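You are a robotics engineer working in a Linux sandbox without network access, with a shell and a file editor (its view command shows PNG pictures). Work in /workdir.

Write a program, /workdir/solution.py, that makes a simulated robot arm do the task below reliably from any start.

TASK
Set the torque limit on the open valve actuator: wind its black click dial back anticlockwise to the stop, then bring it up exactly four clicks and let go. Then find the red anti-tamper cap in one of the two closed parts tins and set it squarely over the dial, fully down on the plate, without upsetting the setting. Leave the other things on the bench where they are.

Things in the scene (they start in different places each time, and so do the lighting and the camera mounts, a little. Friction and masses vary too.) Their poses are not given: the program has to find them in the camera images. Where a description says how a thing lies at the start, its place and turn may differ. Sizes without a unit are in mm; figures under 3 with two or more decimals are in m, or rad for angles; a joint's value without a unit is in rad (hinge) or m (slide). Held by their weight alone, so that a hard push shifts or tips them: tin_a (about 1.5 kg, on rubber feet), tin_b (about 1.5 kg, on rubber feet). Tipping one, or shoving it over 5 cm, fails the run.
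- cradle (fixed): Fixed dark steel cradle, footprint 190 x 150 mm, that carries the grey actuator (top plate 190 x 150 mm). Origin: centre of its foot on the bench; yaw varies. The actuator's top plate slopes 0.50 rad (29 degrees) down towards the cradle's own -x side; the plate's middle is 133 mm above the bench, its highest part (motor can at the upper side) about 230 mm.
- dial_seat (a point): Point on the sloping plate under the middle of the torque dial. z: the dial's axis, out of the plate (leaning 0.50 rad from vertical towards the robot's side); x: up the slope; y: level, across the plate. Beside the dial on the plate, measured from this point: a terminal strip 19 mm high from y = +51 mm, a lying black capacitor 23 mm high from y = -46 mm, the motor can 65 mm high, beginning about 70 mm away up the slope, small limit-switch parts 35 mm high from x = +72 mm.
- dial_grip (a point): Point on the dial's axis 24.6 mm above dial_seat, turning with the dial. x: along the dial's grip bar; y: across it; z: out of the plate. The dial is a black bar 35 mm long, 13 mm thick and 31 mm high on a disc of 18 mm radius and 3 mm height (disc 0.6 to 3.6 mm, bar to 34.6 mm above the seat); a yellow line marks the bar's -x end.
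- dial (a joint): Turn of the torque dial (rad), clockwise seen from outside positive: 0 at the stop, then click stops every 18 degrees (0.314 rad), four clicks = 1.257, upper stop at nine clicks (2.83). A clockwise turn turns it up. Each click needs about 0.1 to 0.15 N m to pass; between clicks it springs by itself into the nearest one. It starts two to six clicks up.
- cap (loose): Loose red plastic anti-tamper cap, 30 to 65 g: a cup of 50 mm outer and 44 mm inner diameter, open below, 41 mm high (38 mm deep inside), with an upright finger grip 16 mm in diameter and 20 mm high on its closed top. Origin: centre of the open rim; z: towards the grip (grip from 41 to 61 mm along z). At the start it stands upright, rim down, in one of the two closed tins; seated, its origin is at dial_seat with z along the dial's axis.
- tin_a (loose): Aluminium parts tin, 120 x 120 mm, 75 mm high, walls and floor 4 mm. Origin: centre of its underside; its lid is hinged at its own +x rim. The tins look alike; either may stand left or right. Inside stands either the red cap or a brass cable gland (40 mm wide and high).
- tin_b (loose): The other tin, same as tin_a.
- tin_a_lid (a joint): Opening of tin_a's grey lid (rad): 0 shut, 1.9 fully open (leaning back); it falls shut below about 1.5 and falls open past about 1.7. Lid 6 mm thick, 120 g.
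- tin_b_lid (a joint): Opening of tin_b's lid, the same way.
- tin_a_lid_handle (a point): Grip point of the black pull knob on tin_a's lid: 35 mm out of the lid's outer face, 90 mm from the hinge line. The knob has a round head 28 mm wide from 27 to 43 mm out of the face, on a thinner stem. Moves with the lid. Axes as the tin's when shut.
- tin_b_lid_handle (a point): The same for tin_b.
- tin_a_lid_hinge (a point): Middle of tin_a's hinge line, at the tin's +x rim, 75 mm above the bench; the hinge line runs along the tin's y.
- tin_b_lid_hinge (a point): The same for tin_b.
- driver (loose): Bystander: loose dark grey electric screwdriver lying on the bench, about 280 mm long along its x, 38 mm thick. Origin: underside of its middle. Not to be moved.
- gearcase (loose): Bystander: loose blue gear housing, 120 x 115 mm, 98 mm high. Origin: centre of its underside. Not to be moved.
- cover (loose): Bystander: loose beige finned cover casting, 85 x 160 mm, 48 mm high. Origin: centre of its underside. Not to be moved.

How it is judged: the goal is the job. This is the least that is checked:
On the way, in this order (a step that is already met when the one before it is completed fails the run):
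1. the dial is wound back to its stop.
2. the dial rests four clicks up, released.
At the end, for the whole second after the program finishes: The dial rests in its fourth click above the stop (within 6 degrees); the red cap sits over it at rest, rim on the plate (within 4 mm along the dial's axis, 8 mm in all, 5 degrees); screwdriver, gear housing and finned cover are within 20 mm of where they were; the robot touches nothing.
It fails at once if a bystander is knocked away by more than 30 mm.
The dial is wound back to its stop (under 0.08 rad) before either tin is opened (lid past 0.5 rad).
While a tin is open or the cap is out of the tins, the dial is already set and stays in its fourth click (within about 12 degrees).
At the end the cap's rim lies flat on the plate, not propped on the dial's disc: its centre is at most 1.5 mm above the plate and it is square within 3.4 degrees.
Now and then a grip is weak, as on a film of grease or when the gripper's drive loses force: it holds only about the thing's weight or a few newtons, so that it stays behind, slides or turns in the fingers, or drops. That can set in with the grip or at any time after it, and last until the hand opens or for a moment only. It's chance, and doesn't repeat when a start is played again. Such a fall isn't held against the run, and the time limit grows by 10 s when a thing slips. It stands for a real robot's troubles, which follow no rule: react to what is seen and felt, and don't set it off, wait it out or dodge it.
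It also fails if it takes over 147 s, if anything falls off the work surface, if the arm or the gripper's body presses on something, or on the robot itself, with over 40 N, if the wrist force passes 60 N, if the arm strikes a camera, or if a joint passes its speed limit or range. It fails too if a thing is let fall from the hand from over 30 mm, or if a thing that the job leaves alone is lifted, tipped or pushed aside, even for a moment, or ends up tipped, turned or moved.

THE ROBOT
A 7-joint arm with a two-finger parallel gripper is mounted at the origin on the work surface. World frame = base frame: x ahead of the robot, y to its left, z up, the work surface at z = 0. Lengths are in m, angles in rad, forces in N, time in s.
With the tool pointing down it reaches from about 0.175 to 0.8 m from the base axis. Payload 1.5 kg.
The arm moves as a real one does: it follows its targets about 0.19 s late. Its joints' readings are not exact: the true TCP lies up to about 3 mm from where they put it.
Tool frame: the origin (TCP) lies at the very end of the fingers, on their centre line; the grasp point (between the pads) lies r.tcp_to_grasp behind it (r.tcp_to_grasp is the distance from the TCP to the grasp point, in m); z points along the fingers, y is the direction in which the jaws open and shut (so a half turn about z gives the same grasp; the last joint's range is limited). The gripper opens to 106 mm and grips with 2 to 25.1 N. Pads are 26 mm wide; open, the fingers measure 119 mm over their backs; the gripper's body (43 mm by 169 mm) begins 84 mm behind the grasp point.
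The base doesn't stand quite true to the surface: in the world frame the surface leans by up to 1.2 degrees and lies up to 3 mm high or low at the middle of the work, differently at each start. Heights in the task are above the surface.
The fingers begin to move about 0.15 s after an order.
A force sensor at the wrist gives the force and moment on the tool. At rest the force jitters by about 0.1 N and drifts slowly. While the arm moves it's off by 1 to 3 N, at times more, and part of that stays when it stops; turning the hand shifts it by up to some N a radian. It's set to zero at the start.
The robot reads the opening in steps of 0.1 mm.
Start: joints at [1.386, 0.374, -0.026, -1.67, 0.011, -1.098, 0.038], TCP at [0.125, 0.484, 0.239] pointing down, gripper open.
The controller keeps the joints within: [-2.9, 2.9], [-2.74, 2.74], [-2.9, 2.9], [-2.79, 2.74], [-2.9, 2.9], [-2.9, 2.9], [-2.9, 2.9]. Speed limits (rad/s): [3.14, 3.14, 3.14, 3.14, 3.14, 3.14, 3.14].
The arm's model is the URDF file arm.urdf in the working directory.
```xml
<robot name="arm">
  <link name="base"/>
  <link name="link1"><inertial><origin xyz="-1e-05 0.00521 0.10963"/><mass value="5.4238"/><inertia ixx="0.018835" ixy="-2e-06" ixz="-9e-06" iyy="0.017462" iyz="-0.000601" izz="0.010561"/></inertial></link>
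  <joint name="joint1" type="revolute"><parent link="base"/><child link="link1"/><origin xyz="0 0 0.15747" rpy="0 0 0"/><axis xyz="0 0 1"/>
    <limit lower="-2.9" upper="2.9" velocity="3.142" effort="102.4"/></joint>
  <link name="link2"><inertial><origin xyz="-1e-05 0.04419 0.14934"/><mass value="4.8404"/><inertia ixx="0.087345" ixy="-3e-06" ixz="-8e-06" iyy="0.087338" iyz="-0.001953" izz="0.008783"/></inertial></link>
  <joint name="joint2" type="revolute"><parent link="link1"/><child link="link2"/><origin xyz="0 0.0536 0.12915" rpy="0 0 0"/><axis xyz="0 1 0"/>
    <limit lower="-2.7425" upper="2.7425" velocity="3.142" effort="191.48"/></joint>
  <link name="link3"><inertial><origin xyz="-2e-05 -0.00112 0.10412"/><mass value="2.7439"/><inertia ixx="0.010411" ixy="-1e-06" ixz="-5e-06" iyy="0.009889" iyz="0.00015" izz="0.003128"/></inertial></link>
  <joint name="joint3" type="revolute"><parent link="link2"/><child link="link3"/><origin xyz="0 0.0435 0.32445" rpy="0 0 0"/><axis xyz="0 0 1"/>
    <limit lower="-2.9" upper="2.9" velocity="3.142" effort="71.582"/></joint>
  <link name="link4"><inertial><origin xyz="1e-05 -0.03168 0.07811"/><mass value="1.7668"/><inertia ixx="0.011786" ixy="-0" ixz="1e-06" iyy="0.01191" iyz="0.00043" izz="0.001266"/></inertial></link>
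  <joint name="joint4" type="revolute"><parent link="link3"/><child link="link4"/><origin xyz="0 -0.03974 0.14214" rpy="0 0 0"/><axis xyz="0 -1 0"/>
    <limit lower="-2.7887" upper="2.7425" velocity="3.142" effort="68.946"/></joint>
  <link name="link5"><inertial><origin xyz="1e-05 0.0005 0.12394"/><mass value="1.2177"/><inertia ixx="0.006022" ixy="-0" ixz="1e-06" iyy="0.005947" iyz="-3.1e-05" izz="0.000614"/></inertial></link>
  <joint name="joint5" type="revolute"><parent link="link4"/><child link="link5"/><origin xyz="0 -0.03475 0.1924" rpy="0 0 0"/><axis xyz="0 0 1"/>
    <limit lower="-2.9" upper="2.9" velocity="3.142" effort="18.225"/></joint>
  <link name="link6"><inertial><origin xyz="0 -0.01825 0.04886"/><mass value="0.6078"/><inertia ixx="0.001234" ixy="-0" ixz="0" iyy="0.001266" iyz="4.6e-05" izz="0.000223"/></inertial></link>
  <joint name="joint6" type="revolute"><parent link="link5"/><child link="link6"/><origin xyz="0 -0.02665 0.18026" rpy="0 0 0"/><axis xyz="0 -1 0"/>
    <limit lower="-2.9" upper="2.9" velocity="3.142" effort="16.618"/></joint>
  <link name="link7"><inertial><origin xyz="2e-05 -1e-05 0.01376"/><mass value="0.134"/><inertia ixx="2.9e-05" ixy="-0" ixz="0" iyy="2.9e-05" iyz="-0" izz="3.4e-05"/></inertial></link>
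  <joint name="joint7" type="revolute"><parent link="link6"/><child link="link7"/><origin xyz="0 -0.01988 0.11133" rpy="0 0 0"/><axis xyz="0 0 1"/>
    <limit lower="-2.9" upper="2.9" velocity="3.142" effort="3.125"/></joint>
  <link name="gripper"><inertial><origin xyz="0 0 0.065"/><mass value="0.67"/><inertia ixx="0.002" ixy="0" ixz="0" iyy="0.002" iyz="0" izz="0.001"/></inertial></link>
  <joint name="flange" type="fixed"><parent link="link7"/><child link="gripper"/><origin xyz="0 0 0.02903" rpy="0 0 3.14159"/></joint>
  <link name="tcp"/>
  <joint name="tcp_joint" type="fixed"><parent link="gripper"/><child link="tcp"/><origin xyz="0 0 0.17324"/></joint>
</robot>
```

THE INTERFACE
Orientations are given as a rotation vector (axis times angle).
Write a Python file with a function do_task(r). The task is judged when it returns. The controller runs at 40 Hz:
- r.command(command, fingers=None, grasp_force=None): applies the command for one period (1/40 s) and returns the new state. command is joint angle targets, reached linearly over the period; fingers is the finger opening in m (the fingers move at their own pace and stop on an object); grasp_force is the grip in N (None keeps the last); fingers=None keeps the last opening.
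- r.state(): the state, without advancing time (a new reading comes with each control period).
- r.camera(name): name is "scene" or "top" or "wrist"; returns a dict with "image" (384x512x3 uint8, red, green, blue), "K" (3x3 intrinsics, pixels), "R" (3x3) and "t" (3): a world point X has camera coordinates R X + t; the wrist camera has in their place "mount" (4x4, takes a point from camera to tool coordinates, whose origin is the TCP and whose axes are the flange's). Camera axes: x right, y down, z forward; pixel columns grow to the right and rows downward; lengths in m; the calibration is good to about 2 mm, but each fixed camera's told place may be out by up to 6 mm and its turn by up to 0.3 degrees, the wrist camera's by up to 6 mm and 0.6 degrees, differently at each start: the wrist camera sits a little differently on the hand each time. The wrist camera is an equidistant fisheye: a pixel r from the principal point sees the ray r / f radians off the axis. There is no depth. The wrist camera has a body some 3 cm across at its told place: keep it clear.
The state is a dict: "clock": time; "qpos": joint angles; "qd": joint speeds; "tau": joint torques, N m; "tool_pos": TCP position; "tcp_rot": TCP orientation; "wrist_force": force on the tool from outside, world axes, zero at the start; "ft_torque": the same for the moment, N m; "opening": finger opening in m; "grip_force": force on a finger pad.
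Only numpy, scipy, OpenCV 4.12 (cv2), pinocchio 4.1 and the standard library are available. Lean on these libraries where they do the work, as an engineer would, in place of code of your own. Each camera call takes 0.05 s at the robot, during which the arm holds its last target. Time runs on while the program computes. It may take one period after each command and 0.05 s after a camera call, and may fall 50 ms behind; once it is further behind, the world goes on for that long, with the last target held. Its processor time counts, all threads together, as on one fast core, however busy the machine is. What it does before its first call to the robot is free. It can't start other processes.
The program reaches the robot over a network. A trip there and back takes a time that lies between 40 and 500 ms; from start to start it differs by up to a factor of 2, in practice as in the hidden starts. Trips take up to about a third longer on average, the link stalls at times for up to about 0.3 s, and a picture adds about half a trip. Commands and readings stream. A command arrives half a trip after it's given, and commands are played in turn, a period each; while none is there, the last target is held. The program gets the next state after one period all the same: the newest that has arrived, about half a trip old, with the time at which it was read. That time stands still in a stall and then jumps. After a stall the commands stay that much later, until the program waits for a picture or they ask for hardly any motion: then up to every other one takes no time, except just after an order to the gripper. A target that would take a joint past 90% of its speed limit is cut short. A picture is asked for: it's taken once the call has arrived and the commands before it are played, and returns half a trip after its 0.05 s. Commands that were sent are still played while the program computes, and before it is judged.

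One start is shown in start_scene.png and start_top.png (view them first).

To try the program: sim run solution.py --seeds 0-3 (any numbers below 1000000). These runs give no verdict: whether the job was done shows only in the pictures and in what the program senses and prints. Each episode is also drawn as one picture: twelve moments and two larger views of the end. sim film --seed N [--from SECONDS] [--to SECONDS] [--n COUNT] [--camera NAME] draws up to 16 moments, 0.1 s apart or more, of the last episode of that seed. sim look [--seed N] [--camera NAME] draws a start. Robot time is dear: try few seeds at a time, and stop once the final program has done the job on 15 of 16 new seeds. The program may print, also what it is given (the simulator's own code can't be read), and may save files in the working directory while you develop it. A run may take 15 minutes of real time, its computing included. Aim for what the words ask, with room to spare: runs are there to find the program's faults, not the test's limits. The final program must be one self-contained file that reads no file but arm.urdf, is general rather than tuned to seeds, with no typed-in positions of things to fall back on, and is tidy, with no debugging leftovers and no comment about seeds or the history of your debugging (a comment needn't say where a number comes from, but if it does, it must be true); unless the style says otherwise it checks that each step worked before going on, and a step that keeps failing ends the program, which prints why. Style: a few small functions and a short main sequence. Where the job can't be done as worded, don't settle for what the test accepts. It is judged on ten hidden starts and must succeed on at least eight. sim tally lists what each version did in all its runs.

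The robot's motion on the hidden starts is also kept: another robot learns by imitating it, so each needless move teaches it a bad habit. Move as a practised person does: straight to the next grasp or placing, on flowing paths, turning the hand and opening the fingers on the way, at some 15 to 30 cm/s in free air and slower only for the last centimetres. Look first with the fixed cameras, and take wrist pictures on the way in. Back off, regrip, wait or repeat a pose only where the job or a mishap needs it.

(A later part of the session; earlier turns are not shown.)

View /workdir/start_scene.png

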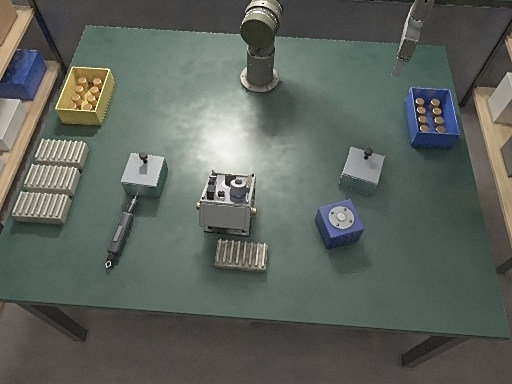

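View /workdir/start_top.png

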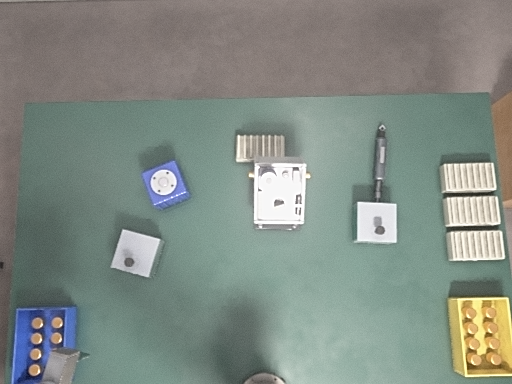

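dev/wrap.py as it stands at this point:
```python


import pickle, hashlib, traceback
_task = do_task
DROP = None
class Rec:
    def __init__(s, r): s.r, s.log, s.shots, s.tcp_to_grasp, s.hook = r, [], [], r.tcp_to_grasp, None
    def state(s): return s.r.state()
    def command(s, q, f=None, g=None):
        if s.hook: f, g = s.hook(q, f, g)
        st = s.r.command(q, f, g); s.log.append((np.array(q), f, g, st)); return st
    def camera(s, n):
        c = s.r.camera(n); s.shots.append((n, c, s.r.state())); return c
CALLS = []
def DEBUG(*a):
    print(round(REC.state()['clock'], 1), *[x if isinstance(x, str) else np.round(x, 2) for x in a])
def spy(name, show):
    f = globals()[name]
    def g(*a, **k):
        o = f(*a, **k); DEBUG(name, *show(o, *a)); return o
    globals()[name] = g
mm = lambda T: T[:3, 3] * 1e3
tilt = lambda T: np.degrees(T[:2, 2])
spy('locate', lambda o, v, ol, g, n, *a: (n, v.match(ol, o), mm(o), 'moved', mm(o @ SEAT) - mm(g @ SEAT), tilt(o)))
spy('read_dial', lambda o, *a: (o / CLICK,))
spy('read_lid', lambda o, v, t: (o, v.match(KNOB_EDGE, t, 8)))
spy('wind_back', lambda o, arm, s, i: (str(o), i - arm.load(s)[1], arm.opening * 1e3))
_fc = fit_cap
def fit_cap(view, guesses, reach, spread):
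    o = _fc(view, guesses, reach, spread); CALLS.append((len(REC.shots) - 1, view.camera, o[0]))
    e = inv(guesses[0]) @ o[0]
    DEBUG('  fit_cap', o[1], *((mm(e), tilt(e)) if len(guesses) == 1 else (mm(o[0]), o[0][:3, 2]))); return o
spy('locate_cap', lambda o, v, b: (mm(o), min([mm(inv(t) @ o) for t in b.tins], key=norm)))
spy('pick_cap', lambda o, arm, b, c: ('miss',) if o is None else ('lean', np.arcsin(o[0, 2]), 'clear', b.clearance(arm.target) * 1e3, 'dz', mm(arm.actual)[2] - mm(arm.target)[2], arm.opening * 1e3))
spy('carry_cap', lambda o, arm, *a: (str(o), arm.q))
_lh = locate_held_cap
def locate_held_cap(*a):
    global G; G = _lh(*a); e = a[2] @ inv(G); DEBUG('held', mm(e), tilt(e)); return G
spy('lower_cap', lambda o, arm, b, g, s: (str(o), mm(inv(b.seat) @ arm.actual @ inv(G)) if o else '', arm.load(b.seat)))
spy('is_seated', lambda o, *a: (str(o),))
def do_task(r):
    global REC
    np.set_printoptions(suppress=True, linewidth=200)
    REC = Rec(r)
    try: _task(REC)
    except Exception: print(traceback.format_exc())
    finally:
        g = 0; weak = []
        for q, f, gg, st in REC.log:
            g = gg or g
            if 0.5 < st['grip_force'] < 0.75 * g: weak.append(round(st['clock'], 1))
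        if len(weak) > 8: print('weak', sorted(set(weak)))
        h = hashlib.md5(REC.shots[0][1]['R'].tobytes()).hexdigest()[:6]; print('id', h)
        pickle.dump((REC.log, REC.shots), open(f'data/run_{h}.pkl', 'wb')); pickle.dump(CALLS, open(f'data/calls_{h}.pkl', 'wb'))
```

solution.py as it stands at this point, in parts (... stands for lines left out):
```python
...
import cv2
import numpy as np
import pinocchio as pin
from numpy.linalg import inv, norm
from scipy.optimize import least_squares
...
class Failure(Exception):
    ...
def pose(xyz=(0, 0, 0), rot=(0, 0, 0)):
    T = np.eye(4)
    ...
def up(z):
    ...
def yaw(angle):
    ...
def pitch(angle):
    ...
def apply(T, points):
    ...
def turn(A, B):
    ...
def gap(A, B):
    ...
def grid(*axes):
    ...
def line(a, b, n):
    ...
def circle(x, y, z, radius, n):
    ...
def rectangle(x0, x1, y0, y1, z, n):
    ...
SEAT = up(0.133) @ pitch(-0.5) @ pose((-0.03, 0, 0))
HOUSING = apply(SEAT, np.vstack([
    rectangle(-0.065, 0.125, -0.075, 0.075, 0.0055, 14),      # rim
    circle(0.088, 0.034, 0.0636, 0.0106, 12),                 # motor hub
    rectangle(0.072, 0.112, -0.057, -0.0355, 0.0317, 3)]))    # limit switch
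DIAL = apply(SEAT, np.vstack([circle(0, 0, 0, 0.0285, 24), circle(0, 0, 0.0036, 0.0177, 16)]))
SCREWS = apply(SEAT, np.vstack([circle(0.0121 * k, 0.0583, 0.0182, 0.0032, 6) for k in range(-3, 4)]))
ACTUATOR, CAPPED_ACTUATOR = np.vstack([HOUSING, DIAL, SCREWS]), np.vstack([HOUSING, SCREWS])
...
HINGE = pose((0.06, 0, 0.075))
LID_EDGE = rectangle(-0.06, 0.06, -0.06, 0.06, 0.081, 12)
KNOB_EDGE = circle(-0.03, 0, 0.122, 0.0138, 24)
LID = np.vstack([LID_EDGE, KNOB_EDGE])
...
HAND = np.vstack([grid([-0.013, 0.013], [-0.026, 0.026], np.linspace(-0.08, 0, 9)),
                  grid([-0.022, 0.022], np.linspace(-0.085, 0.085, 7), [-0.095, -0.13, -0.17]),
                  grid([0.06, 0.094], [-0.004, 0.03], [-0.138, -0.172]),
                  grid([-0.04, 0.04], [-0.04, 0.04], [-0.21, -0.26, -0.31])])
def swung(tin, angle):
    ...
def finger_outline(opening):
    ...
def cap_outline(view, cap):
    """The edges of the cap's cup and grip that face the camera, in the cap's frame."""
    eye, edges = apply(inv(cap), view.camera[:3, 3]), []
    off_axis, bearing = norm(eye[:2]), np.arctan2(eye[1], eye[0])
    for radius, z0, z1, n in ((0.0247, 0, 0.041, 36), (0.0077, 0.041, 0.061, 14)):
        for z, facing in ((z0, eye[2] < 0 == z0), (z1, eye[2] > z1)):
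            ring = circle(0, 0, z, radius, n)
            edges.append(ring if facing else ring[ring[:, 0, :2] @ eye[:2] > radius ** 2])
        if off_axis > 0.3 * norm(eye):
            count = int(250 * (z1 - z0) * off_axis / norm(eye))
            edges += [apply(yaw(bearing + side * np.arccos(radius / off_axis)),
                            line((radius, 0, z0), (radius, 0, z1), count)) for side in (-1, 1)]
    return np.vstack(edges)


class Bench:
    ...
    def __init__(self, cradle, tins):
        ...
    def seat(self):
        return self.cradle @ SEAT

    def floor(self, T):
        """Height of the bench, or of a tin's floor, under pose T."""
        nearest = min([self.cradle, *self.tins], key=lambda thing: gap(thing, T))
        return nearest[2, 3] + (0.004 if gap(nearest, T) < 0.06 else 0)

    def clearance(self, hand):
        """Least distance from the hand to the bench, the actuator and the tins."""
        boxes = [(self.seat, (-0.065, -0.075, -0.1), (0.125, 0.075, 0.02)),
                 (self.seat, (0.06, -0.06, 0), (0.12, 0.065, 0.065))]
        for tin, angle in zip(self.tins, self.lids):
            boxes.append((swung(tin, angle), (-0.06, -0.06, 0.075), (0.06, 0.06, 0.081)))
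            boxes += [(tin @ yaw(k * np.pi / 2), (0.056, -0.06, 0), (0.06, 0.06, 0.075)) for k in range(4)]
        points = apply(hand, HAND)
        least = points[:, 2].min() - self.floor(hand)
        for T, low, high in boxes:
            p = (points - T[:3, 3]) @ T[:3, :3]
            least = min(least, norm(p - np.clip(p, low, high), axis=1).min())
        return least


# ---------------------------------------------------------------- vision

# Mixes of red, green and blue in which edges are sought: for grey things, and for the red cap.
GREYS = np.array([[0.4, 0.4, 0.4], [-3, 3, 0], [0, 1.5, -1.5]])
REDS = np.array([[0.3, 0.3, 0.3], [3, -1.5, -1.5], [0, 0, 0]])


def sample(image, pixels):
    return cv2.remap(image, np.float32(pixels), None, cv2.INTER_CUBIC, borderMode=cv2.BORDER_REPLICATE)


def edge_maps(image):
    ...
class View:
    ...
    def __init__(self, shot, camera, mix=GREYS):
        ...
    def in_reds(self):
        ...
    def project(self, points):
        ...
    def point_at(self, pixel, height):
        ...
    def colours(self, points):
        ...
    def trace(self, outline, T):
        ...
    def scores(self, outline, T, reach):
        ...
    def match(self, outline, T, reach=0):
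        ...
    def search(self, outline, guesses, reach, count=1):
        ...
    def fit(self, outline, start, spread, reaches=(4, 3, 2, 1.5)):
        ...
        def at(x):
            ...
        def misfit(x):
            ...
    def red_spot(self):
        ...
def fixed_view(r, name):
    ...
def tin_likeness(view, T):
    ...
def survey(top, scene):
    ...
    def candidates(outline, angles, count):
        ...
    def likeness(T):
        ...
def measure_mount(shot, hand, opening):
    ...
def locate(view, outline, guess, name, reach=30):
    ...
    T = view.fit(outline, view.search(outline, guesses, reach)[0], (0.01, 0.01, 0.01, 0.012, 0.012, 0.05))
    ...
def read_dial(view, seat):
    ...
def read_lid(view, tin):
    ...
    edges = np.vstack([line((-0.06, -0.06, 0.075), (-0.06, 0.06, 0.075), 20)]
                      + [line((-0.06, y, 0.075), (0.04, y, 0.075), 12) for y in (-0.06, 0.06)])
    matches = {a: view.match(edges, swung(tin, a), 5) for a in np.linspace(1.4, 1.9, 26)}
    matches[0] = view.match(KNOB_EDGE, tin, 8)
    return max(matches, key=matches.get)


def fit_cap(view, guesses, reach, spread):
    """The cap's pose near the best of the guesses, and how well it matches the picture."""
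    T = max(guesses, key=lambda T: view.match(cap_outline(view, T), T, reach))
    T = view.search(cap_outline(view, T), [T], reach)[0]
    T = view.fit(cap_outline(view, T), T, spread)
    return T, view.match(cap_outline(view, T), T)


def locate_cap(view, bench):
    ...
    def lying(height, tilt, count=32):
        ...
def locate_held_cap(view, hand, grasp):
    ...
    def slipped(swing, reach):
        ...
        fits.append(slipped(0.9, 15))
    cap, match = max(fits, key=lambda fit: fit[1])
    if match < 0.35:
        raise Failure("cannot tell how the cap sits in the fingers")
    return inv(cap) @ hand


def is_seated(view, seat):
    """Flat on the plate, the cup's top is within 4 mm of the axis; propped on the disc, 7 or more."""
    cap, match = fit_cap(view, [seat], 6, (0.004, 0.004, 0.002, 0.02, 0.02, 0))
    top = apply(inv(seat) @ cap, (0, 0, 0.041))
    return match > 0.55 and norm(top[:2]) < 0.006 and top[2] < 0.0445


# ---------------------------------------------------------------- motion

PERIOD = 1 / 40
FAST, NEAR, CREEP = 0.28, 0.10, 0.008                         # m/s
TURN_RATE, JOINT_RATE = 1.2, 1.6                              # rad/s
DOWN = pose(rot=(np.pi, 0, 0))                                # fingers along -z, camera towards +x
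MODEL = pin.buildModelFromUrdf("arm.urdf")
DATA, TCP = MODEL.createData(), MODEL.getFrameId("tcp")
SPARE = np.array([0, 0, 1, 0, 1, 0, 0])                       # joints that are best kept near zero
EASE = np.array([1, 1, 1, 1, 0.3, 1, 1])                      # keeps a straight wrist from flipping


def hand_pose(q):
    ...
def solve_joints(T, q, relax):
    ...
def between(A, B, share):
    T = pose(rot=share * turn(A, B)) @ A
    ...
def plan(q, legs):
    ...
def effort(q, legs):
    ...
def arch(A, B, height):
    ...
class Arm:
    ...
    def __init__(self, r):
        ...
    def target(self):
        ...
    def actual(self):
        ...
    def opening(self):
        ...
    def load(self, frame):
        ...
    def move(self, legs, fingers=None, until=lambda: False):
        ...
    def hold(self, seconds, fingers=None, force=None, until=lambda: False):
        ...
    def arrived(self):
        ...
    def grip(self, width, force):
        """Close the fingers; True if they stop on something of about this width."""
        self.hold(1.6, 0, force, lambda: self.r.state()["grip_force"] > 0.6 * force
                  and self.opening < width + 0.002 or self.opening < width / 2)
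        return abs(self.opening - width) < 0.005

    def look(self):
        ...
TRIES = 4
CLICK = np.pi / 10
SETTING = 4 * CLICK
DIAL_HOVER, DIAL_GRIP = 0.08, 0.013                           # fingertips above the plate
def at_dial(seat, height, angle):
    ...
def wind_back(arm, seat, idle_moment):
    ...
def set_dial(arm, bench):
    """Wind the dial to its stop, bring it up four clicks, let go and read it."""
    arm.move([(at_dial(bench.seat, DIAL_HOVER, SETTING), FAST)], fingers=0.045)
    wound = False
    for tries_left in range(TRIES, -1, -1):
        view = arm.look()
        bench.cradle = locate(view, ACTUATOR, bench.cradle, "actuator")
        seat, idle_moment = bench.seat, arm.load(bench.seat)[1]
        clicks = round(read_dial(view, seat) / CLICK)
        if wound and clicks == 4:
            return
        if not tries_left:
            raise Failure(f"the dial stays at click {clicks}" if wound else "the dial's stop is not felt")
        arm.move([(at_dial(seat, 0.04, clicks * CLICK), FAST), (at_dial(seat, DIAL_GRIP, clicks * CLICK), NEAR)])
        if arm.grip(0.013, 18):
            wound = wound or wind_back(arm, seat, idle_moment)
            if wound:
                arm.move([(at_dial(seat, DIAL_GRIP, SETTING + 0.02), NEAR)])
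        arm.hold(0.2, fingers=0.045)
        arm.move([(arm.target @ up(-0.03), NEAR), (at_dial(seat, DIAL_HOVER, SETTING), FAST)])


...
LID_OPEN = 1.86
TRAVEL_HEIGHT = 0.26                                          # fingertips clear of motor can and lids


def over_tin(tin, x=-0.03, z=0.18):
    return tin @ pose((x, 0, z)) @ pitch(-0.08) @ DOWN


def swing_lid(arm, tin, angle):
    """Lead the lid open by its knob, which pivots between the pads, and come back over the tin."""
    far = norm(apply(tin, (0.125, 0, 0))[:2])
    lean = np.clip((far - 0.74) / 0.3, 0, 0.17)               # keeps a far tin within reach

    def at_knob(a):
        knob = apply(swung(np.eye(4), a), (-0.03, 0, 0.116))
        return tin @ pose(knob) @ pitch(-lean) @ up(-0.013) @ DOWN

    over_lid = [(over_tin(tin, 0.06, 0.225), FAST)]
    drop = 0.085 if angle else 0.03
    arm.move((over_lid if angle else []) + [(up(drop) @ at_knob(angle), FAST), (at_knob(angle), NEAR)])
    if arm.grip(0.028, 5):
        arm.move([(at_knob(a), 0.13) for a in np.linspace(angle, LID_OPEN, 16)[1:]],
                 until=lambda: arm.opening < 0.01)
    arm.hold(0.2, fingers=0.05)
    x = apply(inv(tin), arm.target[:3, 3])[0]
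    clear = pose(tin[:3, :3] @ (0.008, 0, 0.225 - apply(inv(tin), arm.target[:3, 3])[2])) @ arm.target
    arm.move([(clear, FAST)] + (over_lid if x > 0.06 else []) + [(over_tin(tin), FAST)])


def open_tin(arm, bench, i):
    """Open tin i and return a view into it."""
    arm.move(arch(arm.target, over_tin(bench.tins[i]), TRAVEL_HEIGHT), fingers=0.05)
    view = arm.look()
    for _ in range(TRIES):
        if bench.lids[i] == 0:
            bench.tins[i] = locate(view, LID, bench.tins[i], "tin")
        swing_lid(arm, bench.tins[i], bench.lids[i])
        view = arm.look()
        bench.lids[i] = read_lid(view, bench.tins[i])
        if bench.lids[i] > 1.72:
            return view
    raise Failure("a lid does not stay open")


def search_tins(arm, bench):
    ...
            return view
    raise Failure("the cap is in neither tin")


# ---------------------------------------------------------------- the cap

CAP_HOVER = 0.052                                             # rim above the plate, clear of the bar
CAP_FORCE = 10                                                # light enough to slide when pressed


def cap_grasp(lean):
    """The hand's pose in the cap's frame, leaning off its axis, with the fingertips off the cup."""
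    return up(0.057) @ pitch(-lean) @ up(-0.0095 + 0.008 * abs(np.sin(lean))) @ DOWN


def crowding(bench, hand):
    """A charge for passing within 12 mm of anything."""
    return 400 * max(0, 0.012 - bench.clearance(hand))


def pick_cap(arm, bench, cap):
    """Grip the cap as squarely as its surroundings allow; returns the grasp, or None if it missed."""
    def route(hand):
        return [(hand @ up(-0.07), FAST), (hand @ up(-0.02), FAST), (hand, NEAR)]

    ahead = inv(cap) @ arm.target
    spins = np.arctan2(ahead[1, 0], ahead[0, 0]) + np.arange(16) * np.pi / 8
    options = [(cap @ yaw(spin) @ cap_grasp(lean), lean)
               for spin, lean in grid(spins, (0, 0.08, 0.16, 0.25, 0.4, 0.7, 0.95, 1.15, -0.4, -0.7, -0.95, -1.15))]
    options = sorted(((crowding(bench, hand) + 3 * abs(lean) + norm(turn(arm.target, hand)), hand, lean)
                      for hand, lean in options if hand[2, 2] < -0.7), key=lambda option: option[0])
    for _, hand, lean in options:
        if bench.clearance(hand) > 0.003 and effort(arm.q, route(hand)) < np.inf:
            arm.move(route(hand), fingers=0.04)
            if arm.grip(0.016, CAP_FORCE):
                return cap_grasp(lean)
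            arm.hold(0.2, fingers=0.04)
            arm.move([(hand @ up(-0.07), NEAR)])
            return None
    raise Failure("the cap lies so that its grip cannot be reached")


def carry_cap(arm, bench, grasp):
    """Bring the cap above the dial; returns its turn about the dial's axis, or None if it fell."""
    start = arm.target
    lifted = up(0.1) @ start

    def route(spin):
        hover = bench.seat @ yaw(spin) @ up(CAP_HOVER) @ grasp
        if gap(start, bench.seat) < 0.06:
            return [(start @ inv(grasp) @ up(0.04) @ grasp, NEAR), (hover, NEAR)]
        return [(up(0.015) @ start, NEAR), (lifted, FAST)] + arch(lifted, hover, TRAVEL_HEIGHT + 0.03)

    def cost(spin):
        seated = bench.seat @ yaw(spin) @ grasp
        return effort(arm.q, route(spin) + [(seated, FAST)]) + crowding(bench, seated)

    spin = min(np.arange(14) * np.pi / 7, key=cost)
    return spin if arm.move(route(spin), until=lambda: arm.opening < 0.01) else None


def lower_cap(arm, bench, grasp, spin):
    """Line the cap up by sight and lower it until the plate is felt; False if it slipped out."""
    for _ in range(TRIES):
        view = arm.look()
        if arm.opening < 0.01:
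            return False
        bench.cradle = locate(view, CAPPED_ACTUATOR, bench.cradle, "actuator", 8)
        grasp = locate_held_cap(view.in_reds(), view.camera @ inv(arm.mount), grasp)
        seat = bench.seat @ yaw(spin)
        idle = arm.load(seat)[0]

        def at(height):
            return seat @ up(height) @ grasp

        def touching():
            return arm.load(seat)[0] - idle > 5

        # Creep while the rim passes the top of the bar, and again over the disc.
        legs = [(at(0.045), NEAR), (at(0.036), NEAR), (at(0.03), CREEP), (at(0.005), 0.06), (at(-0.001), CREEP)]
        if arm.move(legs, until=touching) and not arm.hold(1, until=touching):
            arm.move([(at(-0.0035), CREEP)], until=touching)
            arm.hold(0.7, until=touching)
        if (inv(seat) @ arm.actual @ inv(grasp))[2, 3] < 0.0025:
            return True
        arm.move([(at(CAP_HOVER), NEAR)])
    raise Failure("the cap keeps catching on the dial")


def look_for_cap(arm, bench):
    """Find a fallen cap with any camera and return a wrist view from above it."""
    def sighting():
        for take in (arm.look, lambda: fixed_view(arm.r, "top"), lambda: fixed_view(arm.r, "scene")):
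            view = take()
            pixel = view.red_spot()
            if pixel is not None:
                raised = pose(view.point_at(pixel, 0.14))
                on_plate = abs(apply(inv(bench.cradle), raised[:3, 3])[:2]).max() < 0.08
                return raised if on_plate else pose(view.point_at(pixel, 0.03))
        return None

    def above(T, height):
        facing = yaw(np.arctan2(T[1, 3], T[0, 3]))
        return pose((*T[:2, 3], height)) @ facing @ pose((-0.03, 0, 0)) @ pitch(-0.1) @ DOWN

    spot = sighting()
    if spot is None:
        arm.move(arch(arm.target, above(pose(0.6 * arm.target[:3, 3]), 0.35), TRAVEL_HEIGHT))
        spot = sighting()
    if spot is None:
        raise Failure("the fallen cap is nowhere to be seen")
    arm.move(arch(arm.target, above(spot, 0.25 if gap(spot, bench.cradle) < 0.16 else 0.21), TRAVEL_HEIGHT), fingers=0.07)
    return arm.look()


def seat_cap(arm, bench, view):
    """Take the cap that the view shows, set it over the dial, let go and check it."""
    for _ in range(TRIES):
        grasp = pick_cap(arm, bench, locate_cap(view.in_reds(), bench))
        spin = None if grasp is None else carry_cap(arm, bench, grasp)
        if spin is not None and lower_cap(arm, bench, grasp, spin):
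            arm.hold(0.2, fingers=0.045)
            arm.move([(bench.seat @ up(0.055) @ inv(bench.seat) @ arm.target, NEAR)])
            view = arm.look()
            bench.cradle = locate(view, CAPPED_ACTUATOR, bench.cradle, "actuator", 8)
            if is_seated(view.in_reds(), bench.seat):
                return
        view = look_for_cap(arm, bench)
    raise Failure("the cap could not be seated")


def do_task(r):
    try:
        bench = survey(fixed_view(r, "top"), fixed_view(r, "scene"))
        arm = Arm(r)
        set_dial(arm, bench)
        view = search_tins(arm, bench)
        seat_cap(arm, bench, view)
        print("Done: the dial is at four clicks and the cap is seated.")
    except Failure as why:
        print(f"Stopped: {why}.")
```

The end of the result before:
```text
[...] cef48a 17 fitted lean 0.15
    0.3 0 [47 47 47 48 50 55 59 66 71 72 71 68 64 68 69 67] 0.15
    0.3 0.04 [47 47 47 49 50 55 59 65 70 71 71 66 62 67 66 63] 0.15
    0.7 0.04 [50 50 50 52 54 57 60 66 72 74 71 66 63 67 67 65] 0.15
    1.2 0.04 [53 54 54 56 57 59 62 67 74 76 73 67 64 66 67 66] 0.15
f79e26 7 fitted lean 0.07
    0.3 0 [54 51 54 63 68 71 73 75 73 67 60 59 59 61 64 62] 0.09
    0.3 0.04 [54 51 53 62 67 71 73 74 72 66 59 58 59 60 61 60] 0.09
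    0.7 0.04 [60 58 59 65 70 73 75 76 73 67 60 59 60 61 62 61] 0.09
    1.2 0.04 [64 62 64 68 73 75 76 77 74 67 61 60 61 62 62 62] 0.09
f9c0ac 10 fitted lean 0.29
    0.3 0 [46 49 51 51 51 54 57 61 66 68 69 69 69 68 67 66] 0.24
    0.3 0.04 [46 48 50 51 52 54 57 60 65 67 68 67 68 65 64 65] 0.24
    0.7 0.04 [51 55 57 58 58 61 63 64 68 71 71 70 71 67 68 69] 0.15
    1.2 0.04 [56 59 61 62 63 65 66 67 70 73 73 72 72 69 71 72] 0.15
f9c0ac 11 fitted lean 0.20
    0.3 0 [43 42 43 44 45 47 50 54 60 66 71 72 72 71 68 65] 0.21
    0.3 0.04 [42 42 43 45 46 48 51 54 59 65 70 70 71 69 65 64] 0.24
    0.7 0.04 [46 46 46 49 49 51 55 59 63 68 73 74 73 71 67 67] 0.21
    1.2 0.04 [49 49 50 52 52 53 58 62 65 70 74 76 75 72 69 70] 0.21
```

```bash
cd /workdir; cat > dev/t16.py <<'E'
import sys;sys.path.insert(0,'.')
from solution import *
import pickle
np.set_printoptions(precision=2,suppress=True,linewidth=220)
for h in('1c722a','cef48a','42f917'):
    log,shots=pickle.load(open(f'data/run_{h}.pkl','rb'));M=measure_mount(shots[2][1],DOWN,.1059)
    b=survey(*[View(c,inv(np.vstack([np.c_[c["R"], c["t"]], [0, 0, 0, 1]]))) for n,c,s in shots[:2]])
    for n,c,s in shots[3:]:
        H=hand_pose(s['qpos'])
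        if n!='wrist' or gap(H,b.seat)>.07: continue
        q=[l[0] for l in log if l[3]['clock']<s['clock']][-1];v=View(c,H@M)
        print(h,round(s['clock'],1),round(s['opening']*1e3),(H-hand_pose(q))[:3,3]*1e3,'%.3f'%norm(s['qd']),*[(inv(b.seat)@locate(v,o,b.cradle,'')@SEAT)[:3,3]*1e3 for o in(CAPPED_ACTUATOR,HOUSING)])
E
python3 dev/t16.py
```

```text
1c722a 5.6 45 [-0.26  0.15 -0.02] 0.005 [-4.93  0.75  4.31] [-5.08  0.26  4.57]
1c722a 40.5 15 [ 0.13 -0.43  1.06] 0.017 [-6.11  1.33  3.14] [-6.17  1.24  3.28]
1c722a 45.1 45 [-0.06 -0.01 -0.31] 0.004 [-5.55  0.83  4.6 ] [-5.61  0.82  4.6 ]
cef48a 6.8 45 [-0.06  0.26  0.07] 0.006 [-3.65 -2.33  6.85] [-3.66 -2.31  6.87]
cef48a 14.8 45 [-0.03  0.03  0.12] 0.005 [-3.63 -1.63  6.46] [-3.64 -1.76  6.61]
cef48a 22.5 45 [-0.05  0.1  -0.2 ] 0.002 [-3.5  -1.96  7.41] [-3.45 -2.1   7.55]
cef48a 61.6 16 [0.05 0.19 0.34] 0.006 [-3.83 -1.66  6.39] [-3.81 -1.72  6.35]
cef48a 67.2 45 [-0.04 -0.01 -0.09] 0.003 [-3.09 -1.48  7.28] [-3.12 -1.52  7.32]
cef48a 68.4 45 [-0.01 -0.02 -0.  ] 0.003 [-3.38 -1.36  6.95] [-3.34 -1.44  6.99]
cef48a 71.0 70 [-0.01 -0.05  0.07] 0.004 [-3.42 -1.58  6.39] [-3.3  -1.23  6.38]
cef48a 76.0 15 [-0.06  0.04 -0.06] 0.002 [-3.39 -2.76  7.51] [-3.31 -2.44  7.57]
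cef48a 81.8 45 [-0.05  0.04 -0.11] 0.005 [-4.1  -2.98  7.07] [-4.07 -2.94  7.1 ]
42f917 6.1 45 [-0.22  0.25  0.04] 0.008 [2.06 3.59 1.97] [2.03 3.55 2.08]
42f917 13.4 45 [-0.07  0.06 -0.33] 0.007 [1.25 4.06 3.19] [1.28 3.99 3.07]
42f917 38.3 16 [0.03 0.22 0.28] 0.005 [0.31 3.66 1.27] [0.35 3.55 1.34]
42f917 43.4 45 [-0.1   0.04 -0.19] 0.003 [1.86 3.77 3.24] [1.85 3.73 3.13]
```

```bash
cd /workdir; python3 - <<'E'
s=open('solution.py').read()
def rep(a,b):
    global s
    assert s.count(a)==1,(s.count(a),a); s=s.replace(a,b)
def block(a,b,new):
    global s
    i=s.index(a);j=s.index(b,i);s=s[:i]+new+s[j:]
rep("REDS = np.array([[0.3, 0.3, 0.3]","REDS = np.array([[0.6, 0.6, 0.6]")
rep('''            edges.append(ring if facing else ring[ring[:, 0, :2] @ eye[:2] > radius ** 2])''',
'''            in_sight = ring[:, 0, :2] @ eye[:2] / radius - radius > 0.04 * norm(eye)
            edges.append(ring if facing else ring[in_sight])''')
rep("((z0, eye[2] < 0 == z0), (z1, eye[2] > z1))","((z0, z0 == 0 and eye[2] < 0), (z1, eye[2] > z1))")
block("def fit_cap(","def is_seated(",'''def fit_cap(view, guesses, reach, spread, doubt=lambda T: 0):
    """The cap's pose near the best of the guesses, and how well it matches the picture."""
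    T = max(guesses, key=lambda T: view.match(cap_outline(view, T), T, reach) - doubt(T))
    T = view.search(cap_outline(view, T), [T], reach)[0]
    T = view.fit(cap_outline(view, T), T, spread)
    return T, view.match(cap_outline(view, T), T) - doubt(T)


def locate_cap(view, bench):
    """The pose of the loose cap: upright as a rule, but after a fall it may lie any way."""
    pixel = view.red_spot()
    if pixel is None:
        raise Failure("the cap is not in the wrist picture")

    def lying(height, tilt, count):
        middle = pose(view.point_at(pixel, floor + height))
        return [middle @ yaw(2 * np.pi * k / count) @ pitch(tilt) @ up(-0.025) for k in range(count)]

    floor = bench.floor(pose(view.point_at(pixel, 0.03)))
    fits = [fit_cap(view, lying(0.025, 0, 1), 12, (0.01, 0.01, 0.001, 0, 0, 0))]
    if fits[0][1] < 0.82:
        for height, tilt in ((0.025, np.pi / 2), (0.03, 2.28)):   # on its side, or leaning on its grip
            fits.append(fit_cap(view, lying(height, tilt, 32), 12, (0.002, 0.01, 0.01, 0.1, 0.02, 0)))
    if bench.on_actuator(view.point_at(pixel, 0.14)):
        for tilt in (0.25, 0.5, 0.8, 1.2, 1.6):
            guesses = [T for height in np.arange(0.12, 0.2, 0.015) for T in lying(height, tilt, 20)]
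            fits.append(fit_cap(view, guesses, 12, (0.01, 0.01, 0.01, 0.15, 0.15, 0)))
    cap, match = max(fits, key=lambda fit: fit[1])
    if match < 0.5:
        raise Failure("cannot tell how the cap lies")
    return cap


def locate_held_cap(view, expected):
    """The pose of the cap in the fingers, where it may have slid or swung between the pads."""
    def slipped(swing, reach):
        slips = grid((-0.008, -0.004, 0, 0.004), np.arange(-swing, swing + 0.01, 0.05))
        guesses = [expected @ up(0.053 + z) @ pitch(a) @ up(-0.053) for z, a in slips]
        return fit_cap(view, guesses, reach, (0.003, 0.001, 0.003, 0.005, 0.04, 0),
                       lambda T: min(0.05, 0.3 * norm(turn(expected, T))))

    fits = [slipped(0.2, 5)]
    if fits[0][1] < 0.65:
        fits.append(slipped(0.9, 15))
    cap, match = max(fits, key=lambda fit: fit[1])
    if match < 0.35:
        raise Failure("cannot tell how the cap sits in the fingers")
    return cap


''')
rep('''    def clearance(self, hand):''','''    def on_actuator(self, point):
        return all(abs(apply(inv(self.cradle), point)[:2]) < (0.11, 0.085))

    def clearance(self, hand):''')
block("def arch(","class Arm",'''def approach(B):
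    """Legs to B that slow down for the last stretch, along the fingers."""
    return [(B @ up(-0.015), FAST), (B, NEAR)]


def arch(A, B, height):
    """Legs from A to B that cross at this height or above."""
    vias = [between(A, B @ up(-0.015), share) for share in (0.15, 0.85)]
    return [(up(max(0, height - T[2, 3])) @ T, FAST) for T in vias] + approach(B)


''')
rep("arm.move([(at_dial(bench.seat, DIAL_HOVER, SETTING), FAST)], fingers=0.045)","arm.move(approach(at_dial(bench.seat, DIAL_HOVER, SETTING)), fingers=0.045)")
rep("TRIES = 4\n","TRIES = 5\n")
rep('''        arm.move([(at_dial(seat, 0.04, clicks * CLICK), FAST), (at_dial(seat, DIAL_GRIP, clicks * CLICK), NEAR)])''','''        bar = clicks * CLICK
        arm.move([(at_dial(seat, 0.04, bar), FAST), (at_dial(seat, DIAL_GRIP, bar), NEAR)])''')
rep('''        self.hold(1.6, 0, force, lambda: self.r.state()["grip_force"] > 0.6 * force
                  and self.opening < width + 0.002 or self.opening < width / 2)
''','''        def closed():
            firm = self.r.state()["grip_force"] > 0.6 * force
            return self.opening < (width + 0.002 if firm else width / 2)

        self.hold(1.6, 0, force, closed)
''')
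block("def swing_lid(","def open_tin(",'''def swing_lid(arm, tin, angle):
    """Lead the lid open by its knob, which pivots between the pads, and come back over the tin."""
    far = norm(apply(tin, (0.125, 0, 0))[:2])
    lean = np.clip((far - 0.74) / 0.3, 0, 0.17)               # keeps a far tin within reach

    def at_knob(a):
        knob = apply(swung(np.eye(4), a), (-0.03, 0, 0.116))
        return tin @ pose(knob) @ pitch(-lean) @ up(-0.013) @ DOWN

    def over_lid(hand):
        """Legs from a hand beside the raised lid, up and over its edge."""
        x, _, z = apply(inv(tin), hand[:3, 3])
        risen = pose(tin[:3, :3] @ (0.008, 0, 0.225 - z)) @ hand
        return [(risen, FAST), (over_tin(tin, min(x, 0.06), 0.225), FAST)]

    knob = at_knob(angle)
    arm.move((over_lid(knob)[::-1] if angle else []) + [(up(0.03) @ knob, FAST), (knob, NEAR)])
    if arm.grip(0.028, 5):
        arm.move([(at_knob(a), 0.13) for a in np.linspace(angle, LID_OPEN, 16)[1:]],
                 until=lambda: arm.opening < EMPTY)
    arm.hold(0.2, fingers=0.05)
    arm.move(over_lid(arm.target) + [(over_tin(tin), FAST)])


''')
rep("DOWN = pose(","EMPTY = 0.01                                                  # a narrower opening holds nothing\nDOWN = pose(")
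block("def cap_grasp(","def do_task(",'''def cap_grasp(lean):
    """The hand's pose in the cap's frame, leaning off its axis, with the fingertips off the cup."""
    height = 0.047 + 0.01 * np.cos(lean) + 0.013 * abs(np.sin(lean))
    return up(height) @ pitch(-lean) @ up(-0.01) @ DOWN


def crowding(bench, hand):
    """A charge for coming within 12 mm of anything, infinite within 3 mm."""
    clearance = bench.clearance(hand)
    return 400 * max(0, 0.012 - clearance) if clearance > 0.003 else np.inf


def pick_cap(arm, bench, cap):
    """Grip the cap as squarely as its surroundings allow; returns the grasp, or None if it missed."""
    start = arm.target
    ahead = inv(cap) @ start
    spins = np.arctan2(ahead[1, 0], ahead[0, 0]) + np.arange(16) * np.pi / 8
    hands = [(cap @ yaw(spin) @ cap_grasp(lean), lean) for spin, lean in grid(spins, CAP_LEANS)]
    options = [(crowding(bench, hand) + 3 * abs(lean) + norm(turn(start, hand)), hand, lean)
               for hand, lean in hands if hand[2, 2] < -0.7]
    for cost, hand, lean in sorted(options, key=lambda option: option[0]):
        ready = hand @ up(-0.07)
        route = [(ready, FAST), (hand @ up(-0.02), FAST), (hand, NEAR)]
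        cost += sum(crowding(bench, between(start, ready, share)) for share in (0.4, 0.7, 1))
        if cost < np.inf and effort(arm.q, route) < np.inf:
            arm.move(route, fingers=0.04)
            if arm.grip(0.016, CAP_FORCE):
                return cap_grasp(lean)
            arm.hold(0.2, fingers=0.04)
            arm.move([(ready, NEAR)])
            return None
    raise Failure("the cap lies so that its grip cannot be reached")


def carry_cap(arm, bench, grasp):
    """Bring the cap above the dial; returns its turn about the dial's axis, or None if it fell."""
    start = arm.target
    lifted = up(0.1) @ start

    def route(spin):
        hover = bench.seat @ yaw(spin) @ up(CAP_HOVER) @ grasp
        if gap(start, bench.seat) < 0.06:
            return [(start @ inv(grasp) @ up(0.04) @ grasp, NEAR), (hover, NEAR)]
        return [(up(0.015) @ start, NEAR), (lifted, FAST)] + arch(lifted, hover, TRAVEL_HEIGHT + 0.03)

    def cost(spin):
        seated = bench.seat @ yaw(spin) @ grasp
        return effort(arm.q, route(spin) + [(seated, FAST)]) + crowding(bench, seated)

    least, spin = min((cost(spin), spin) for spin in np.arange(14) * np.pi / 7)
    if least == np.inf:
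        raise Failure("the dial cannot be reached with the cap held this way")
    return spin if arm.move(route(spin), until=lambda: arm.opening < EMPTY) else None


def press_down(arm, seat, grasp):
    """Lower the cap along the dial's axis until it touches; returns its rim's height there."""
    idle = arm.load(seat)[0]

    def touches(steps):
        def felt():
            return arm.load(seat)[0] - idle > 5

        legs = [(seat @ up(height) @ grasp, speed) for height, speed in steps]
        return not arm.move(legs, until=felt) or arm.hold(0.9, until=felt)

    # Creep while the rim passes the top of the bar, and again as it passes the disc.
    if not touches([(0.045, NEAR), (0.036, NEAR), (0.03, CREEP), (0.005, 0.06), (-0.001, CREEP)]):
        touches([(-0.0035, CREEP)])
    return (inv(seat) @ arm.actual @ inv(grasp))[2, 3]


def lower_cap(arm, bench, grasp, spin):
    """Line the cap up with the dial by sight and lower it to the plate; False if it slipped out."""
    for _ in range(TRIES):
        view = arm.look()
        if arm.opening < EMPTY:
            return False
        bench.cradle = locate(view, CAPPED_ACTUATOR, bench.cradle, "actuator", 8)
        hand, seat = view.camera @ inv(arm.mount), bench.seat @ yaw(spin)
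        grasp = inv(locate_held_cap(view.in_reds(), hand @ inv(grasp))) @ hand
        if press_down(arm, seat, grasp) < 0.003:
            return True
        arm.move([(seat @ up(CAP_HOVER) @ grasp, NEAR)])
    raise Failure("the cap keeps catching on the dial")


def look_for_cap(arm, bench):
    """Find a cap that has slipped, with any camera, and return a wrist view from close above it."""
    def spot_in(view):
        pixel = view.red_spot()
        if pixel is None:
            return None
        return pose(view.point_at(pixel, 0.14 if bench.on_actuator(view.point_at(pixel, 0.14)) else 0.03))

    def go_above(xy, height):
        hand = pose((*xy, height)) @ yaw(np.arctan2(xy[1], xy[0])) @ pose((-0.03, 0, 0), (0, -0.1, 0)) @ DOWN
        arm.move(arch(arm.target, hand, TRAVEL_HEIGHT))

    arm.hold(PERIOD, fingers=0.06)
    for _ in range(TRIES):
        view = arm.look()
        spot = spot_in(view)
        if spot is not None and gap(spot, view.camera) < 0.09 and view.camera[2, 3] < 0.43:
            return view
        for name in ("top", "scene"):
            spot = spot_in(fixed_view(arm.r, name)) if spot is None else spot
        if spot is None:                                      # the arm may be hiding it
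            go_above(0.3 * arm.target[:2, 3] / norm(arm.target[:2, 3]), 0.35)
        else:
            go_above(spot[:2, 3], 0.25 if gap(spot, bench.cradle) < 0.16 else 0.21)
    raise Failure("the fallen cap is nowhere to be seen")


def seat_cap(arm, bench, view):
    """Take the cap that the view shows, set it over the dial, let go and check it."""
    for _ in range(TRIES):
        grasp = pick_cap(arm, bench, locate_cap(view.in_reds(), bench))
        spin = None if grasp is None else carry_cap(arm, bench, grasp)
        if spin is not None and lower_cap(arm, bench, grasp, spin):
            arm.hold(0.2, fingers=0.045)
            arm.move([(pose(0.055 * bench.seat[:3, 2]) @ arm.target, NEAR)])
            view = arm.look()
            bench.cradle = locate(view, CAPPED_ACTUATOR, bench.cradle, "actuator", 8)
            if is_seated(view.in_reds(), bench.seat):
                return
        view = look_for_cap(arm, bench)
    raise Failure("the cap could not be seated")


''')
rep("CAP_FORCE = 10 ","CAP_LEANS = (0, 0.08, 0.16, 0.25, 0.4, 0.7, 0.95, 1.2, 1.5, -0.4, -0.7, -0.95, -1.2, -1.5)\nCAP_FORCE = 10 ")
open('solution.py','w').write(s)
s=open('dev/wrap.py').read()
s=s.replace("def fit_cap(view, guesses, reach, spread):\n    o = _fc(view, guesses, reach, spread)","def fit_cap(view, guesses, *a):\n    o = _fc(view, guesses, *a)")
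i=s.index("_lh =");j=s.index("spy('is_seated'")
s=s[:i]+"spy('locate_held_cap', lambda o, v, e: (mm(inv(e) @ o), tilt(inv(e) @ o)))\nspy('press_down', lambda o, arm, s, g: (o * 1e3, arm.load(s)))\n"+s[j:]
open('dev/wrap.py','w').write(s)
E
sed -i 's/arm.move(\[(at_dial(bench.seat, DIAL_HOVER, SETTING), FAST)\]/arm.move(approach(at_dial(bench.seat, DIAL_HOVER, SETTING))/' dev/fault2.py
python3 dev/t13.py; cat solution.py dev/wrap.py dev/fault2.py > try.py; sim run try.py --seeds 0,7,10,11 | grep -v "locate tin\|read_lid"
```

```text
[ 0.75  0.14 -1.59] [0.15 0.07 0.09] [0.44 0.18 0.33]
[-1.14 -0.16 -0.87 -2.51 -0.75 -1.44 -2.42]
[ 1.56  1.03  0.73 -0.58  0.93  0.18  2.66]
[[25.77  1.71 11.44 11.44 15.66  0.    0.03  0.07 18.07  1.07  0.    0.    0.02 -3.14]
 [32.27  5.38 12.37 12.37 16.19  0.    0.04  0.07 18.28  1.15  0.04  0.03  0.08 -2.24]
 [34.66  7.49 17.03 17.03 19.26  0.08  0.04  0.08 22.23  1.38  0.22  0.24  0.83 -0.45]
 [34.67  7.49 23.05 23.05 27.43  0.16  0.04  0.09 27.05  1.6   0.5   0.63  2.04  1.8 ]
 [34.67  7.49 24.   24.   28.73  0.16  0.04  0.1  27.8   1.6   0.68  0.92  2.62  2.69]]
seed 0: ran (46.14 s, 1.05 s of it while the program computed)
  peaks (forces smoothed over 0.04 s; joint_speed as a share of its limit): {'wrist_N': 5.64, 'joint_speed': 0.51}
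  printed:
    7.3 locate actuator 0.72 [638.22 -90.26   3.4 ] moved [-4.53  1.31  3.6 ] [ 0.13 -0.92]
    17.0   fit_cap 0.92 [ 1.99 -0.65  0.12] [0. 0.]
    17.0 locate_cap [ 418.15 -261.89    2.42] [-12.06   4.97   4.13]
    19.0 pick_cap lean 0.0 clear 15.02 dz 0.54 15.62
    19.0 FAULT drop at 79
    21.5 carry_cap 1.3463968515384828 [ 0.2   0.38 -0.23 -1.94 -0.24 -0.37 -0.75]
    29.1   fit_cap 0.63 [ 0.09 -1.97  0.43] [0. 0.]
    29.1   fit_cap 0.94 [290.62  27.25  27.59] [0.43 0.9  0.01]
    29.1   fit_cap 0.66 [297.06  37.62  47.54] [ 0.29  0.7  -0.65]
    29.1 locate_cap [290.62  27.25  27.59] [-136.13  295.82   26.77]
    31.7 pick_cap lean 1.2 clear 11.58 dz -0.18 15.49
    31.7 FAULT drop at 40
    33.8 carry_cap None [ 0.37 -0.11 -0.26 -2.4  -0.57 -0.11 -0.11]
    37.7   fit_cap 0.67 [4.45 1.12 0.59] [0. 0.]
    37.8   fit_cap 0.85 [435.4  112.36  27.35] [-0.91 -0.42  0.03]
    37.8   fit_cap 0.66 [424.61 106.08  44.93] [-0.73 -0.29 -0.61]
    37.8 locate_cap [435.4  112.36  27.35] [  28.01 -208.72   27.35]
    40.2 pick_cap lean -1.2 clear 10.92 dz 0.51 15.49
    43.3 carry_cap 1.7951958020513104 [ 0.73  1.13 -0.61 -1.49 -0.72 -1.27 -0.32]
    Stopped: the actuator cannot be made out in the wrist picture.
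    id b42ccc
seed 7: ran (24.4 s, 0.85 s of it while the program computed)
  peaks (forces smoothed over 0.04 s; joint_speed as a share of its limit): {'wrist_N': 5.03, 'joint_speed': 0.37}
  printed:
    6.2 locate actuator 0.72 [587.54 -25.84   2.54] moved [1.44 2.55 2.33] [-0.31 -0.62]
    15.1   fit_cap 0.93 [ 1.13 -0.37 -0.26] [0. 0.]
    15.1 locate_cap [ 440.17 -320.35   -2.07] [-5.25 -6.06  3.9 ]
    16.9 pick_cap lean 0.08 clear 19.22 dz 0.56 15.49
    16.9 FAULT drop at 60
    19.3 carry_cap None [-0.42  0.15  0.28 -2.18  0.48 -0.3  -0.34]
    22.8   fit_cap 0.69 [ 3.98 -1.08 -0.46] [0. 0.]
    22.9   fit_cap 0.92 [ 646.83 -216.18   26.42] [-1.    0.06 -0.  ]
    22.9   fit_cap 0.68 [ 632.62 -216.38   42.98] [-0.75  0.1  -0.65]
    22.9 locate_cap [ 646.83 -216.18   26.42] [196.01 109.2   28.01]
    Stopped: the cap lies so that its grip cannot be reached.
    id f79e26
seed 10: ran (33.93 s, 1.02 s of it while the program computed)
  peaks (forces smoothed over 0.04 s; joint_speed as a share of its limit): {'wrist_N': 5.66, 'joint_speed': 0.38}
  printed:
    6.5 locate actuator 0.73 [535.02 121.93   5.98] moved [-0.88  0.76  6.3 ] [ 0.77 -0.49]
    15.9   fit_cap 0.92 [1.8  0.08 0.  ] [0. 0.]
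    15.9 locate_cap [403.42 361.74   9.  ] [-8.44 -0.96  4.11]
    17.9 pick_cap lean 0.08 clear 22.74 dz 0.57 15.62
    17.9 FAULT drop at 29
    19.6 carry_cap None [ 0.82  0.14 -0.25 -1.93 -0.17 -0.72  0.21]
    23.4   fit_cap 0.89 [2.33 1.7  1.11] [0. 0.]
    23.4 locate_cap [400.46 338.58  10.11] [-18.69 -21.92   5.36]
    26.1 pick_cap lean 0.0 clear 11.72 dz 0.65 15.62
    26.1 FAULT drop at 37
    28.2 carry_cap None [ 0.64  0.17 -0.29 -2.14 -0.17 -0.38 -0.94]
    32.1   fit_cap 0.64 [ 3.94  0.38 -0.39] [0. 0.]
    32.2   fit_cap 0.87 [411.63 321.39  34.67] [-0.8   0.59  0.  ]
    32.2   fit_cap 0.65 [401.99 330.69  52.58] [-0.65  0.4  -0.64]
    32.2 locate_cap [411.63 321.39  34.67] [-13.36 -41.77  29.89]
    Stopped: the cap lies so that its grip cannot be reached.
    id 5ad226
seed 11: ran (47.64 s, 1.13 s of it while the program computed)
  peaks (forces smoothed over 0.04 s; joint_speed as a share of its limit): {'wrist_N': 19.18, 'joint_speed': 0.51}
  printed:
    6.8 locate actuator 0.73 [607.3   50.05  -1.41] moved [ 8.77  3.28 -1.69] [-0.57  0.21]
    15.8   fit_cap 0.91 [ 1.55 -0.96 -0.2 ] [0. 0.]
    15.8 locate_cap [516.56 278.4   -2.54] [-7.05 -8.4   3.9 ]
    17.7 pick_cap lean 0.08 clear 20.33 dz 0.77 15.49
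    17.7 FAULT drop at 64
    20.1 carry_cap 5.385587406153931 [ 0.93  0.58 -0.68 -1.92 -0.21 -0.39  1.87]
    26.4   fit_cap 0.6 [ 0.15 -0.67  0.21] [0. 0.]
    26.5   fit_cap 0.91 [137.79 123.86  19.63] [ 0.41  0.91 -0.01]
    26.5   fit_cap 0.64 [144.37 135.27  39.57] [ 0.26  0.69 -0.68]
    26.5 locate_cap [137.79 123.86  19.63] [-150.64 -391.38   27.32]
    28.8 pick_cap lean 1.5 clear 11.99 dz -0.27 15.49
    28.8 FAULT drop at 42
    30.7 carry_cap None [ 1.25 -0.19 -0.91 -2.19  0.45 -0.53 -1.3 ]
    34.7   fit_cap 0.62 [ 3.06  0.42 -0.32] [0. 0.]
    34.7   fit_cap 0.86 [298.42 235.1   16.31] [-0.91 -0.4   0.04]
    34.7   fit_cap 0.65 [285.9  229.42  31.65] [-0.71 -0.31 -0.63]
    34.7 locate_cap [298.42 235.1   16.31] [-123.17 -197.93   24.13]
    36.8 pick_cap lean -1.5 clear 11.76 dz 0.31 15.49
    40.2 carry_cap 4.487989505128276 [-0.97  0.92  0.62 -2.16  1.55 -1.14 -0.35]
    41.5 locate actuator 0.44 [639.18  79.7    4.52] moved [32.66 31.45  5.92] [-0.41  0.56]
    41.5   fit_cap 0.83 [556.83  66.81 161.68] [-0.45  0.19  0.87]
    41.5 locate_held_cap [ 2.98  0.32 -0.38] [-0.65 -0.38]
    44.0 press_down 21.44 [4.52 0.27]
    Stopped: the actuator cannot be made out in the wrist picture.
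    id f91e4b
seed 0 drawn, picture: /workdir/pics/film_34_0.png
seed 7 drawn, picture: /workdir/pics/film_34_7.png
seed 10 drawn, picture: /workdir/pics/film_34_10.png
seed 11 drawn, picture: /workdir/pics/film_34_11.png
4 run
```

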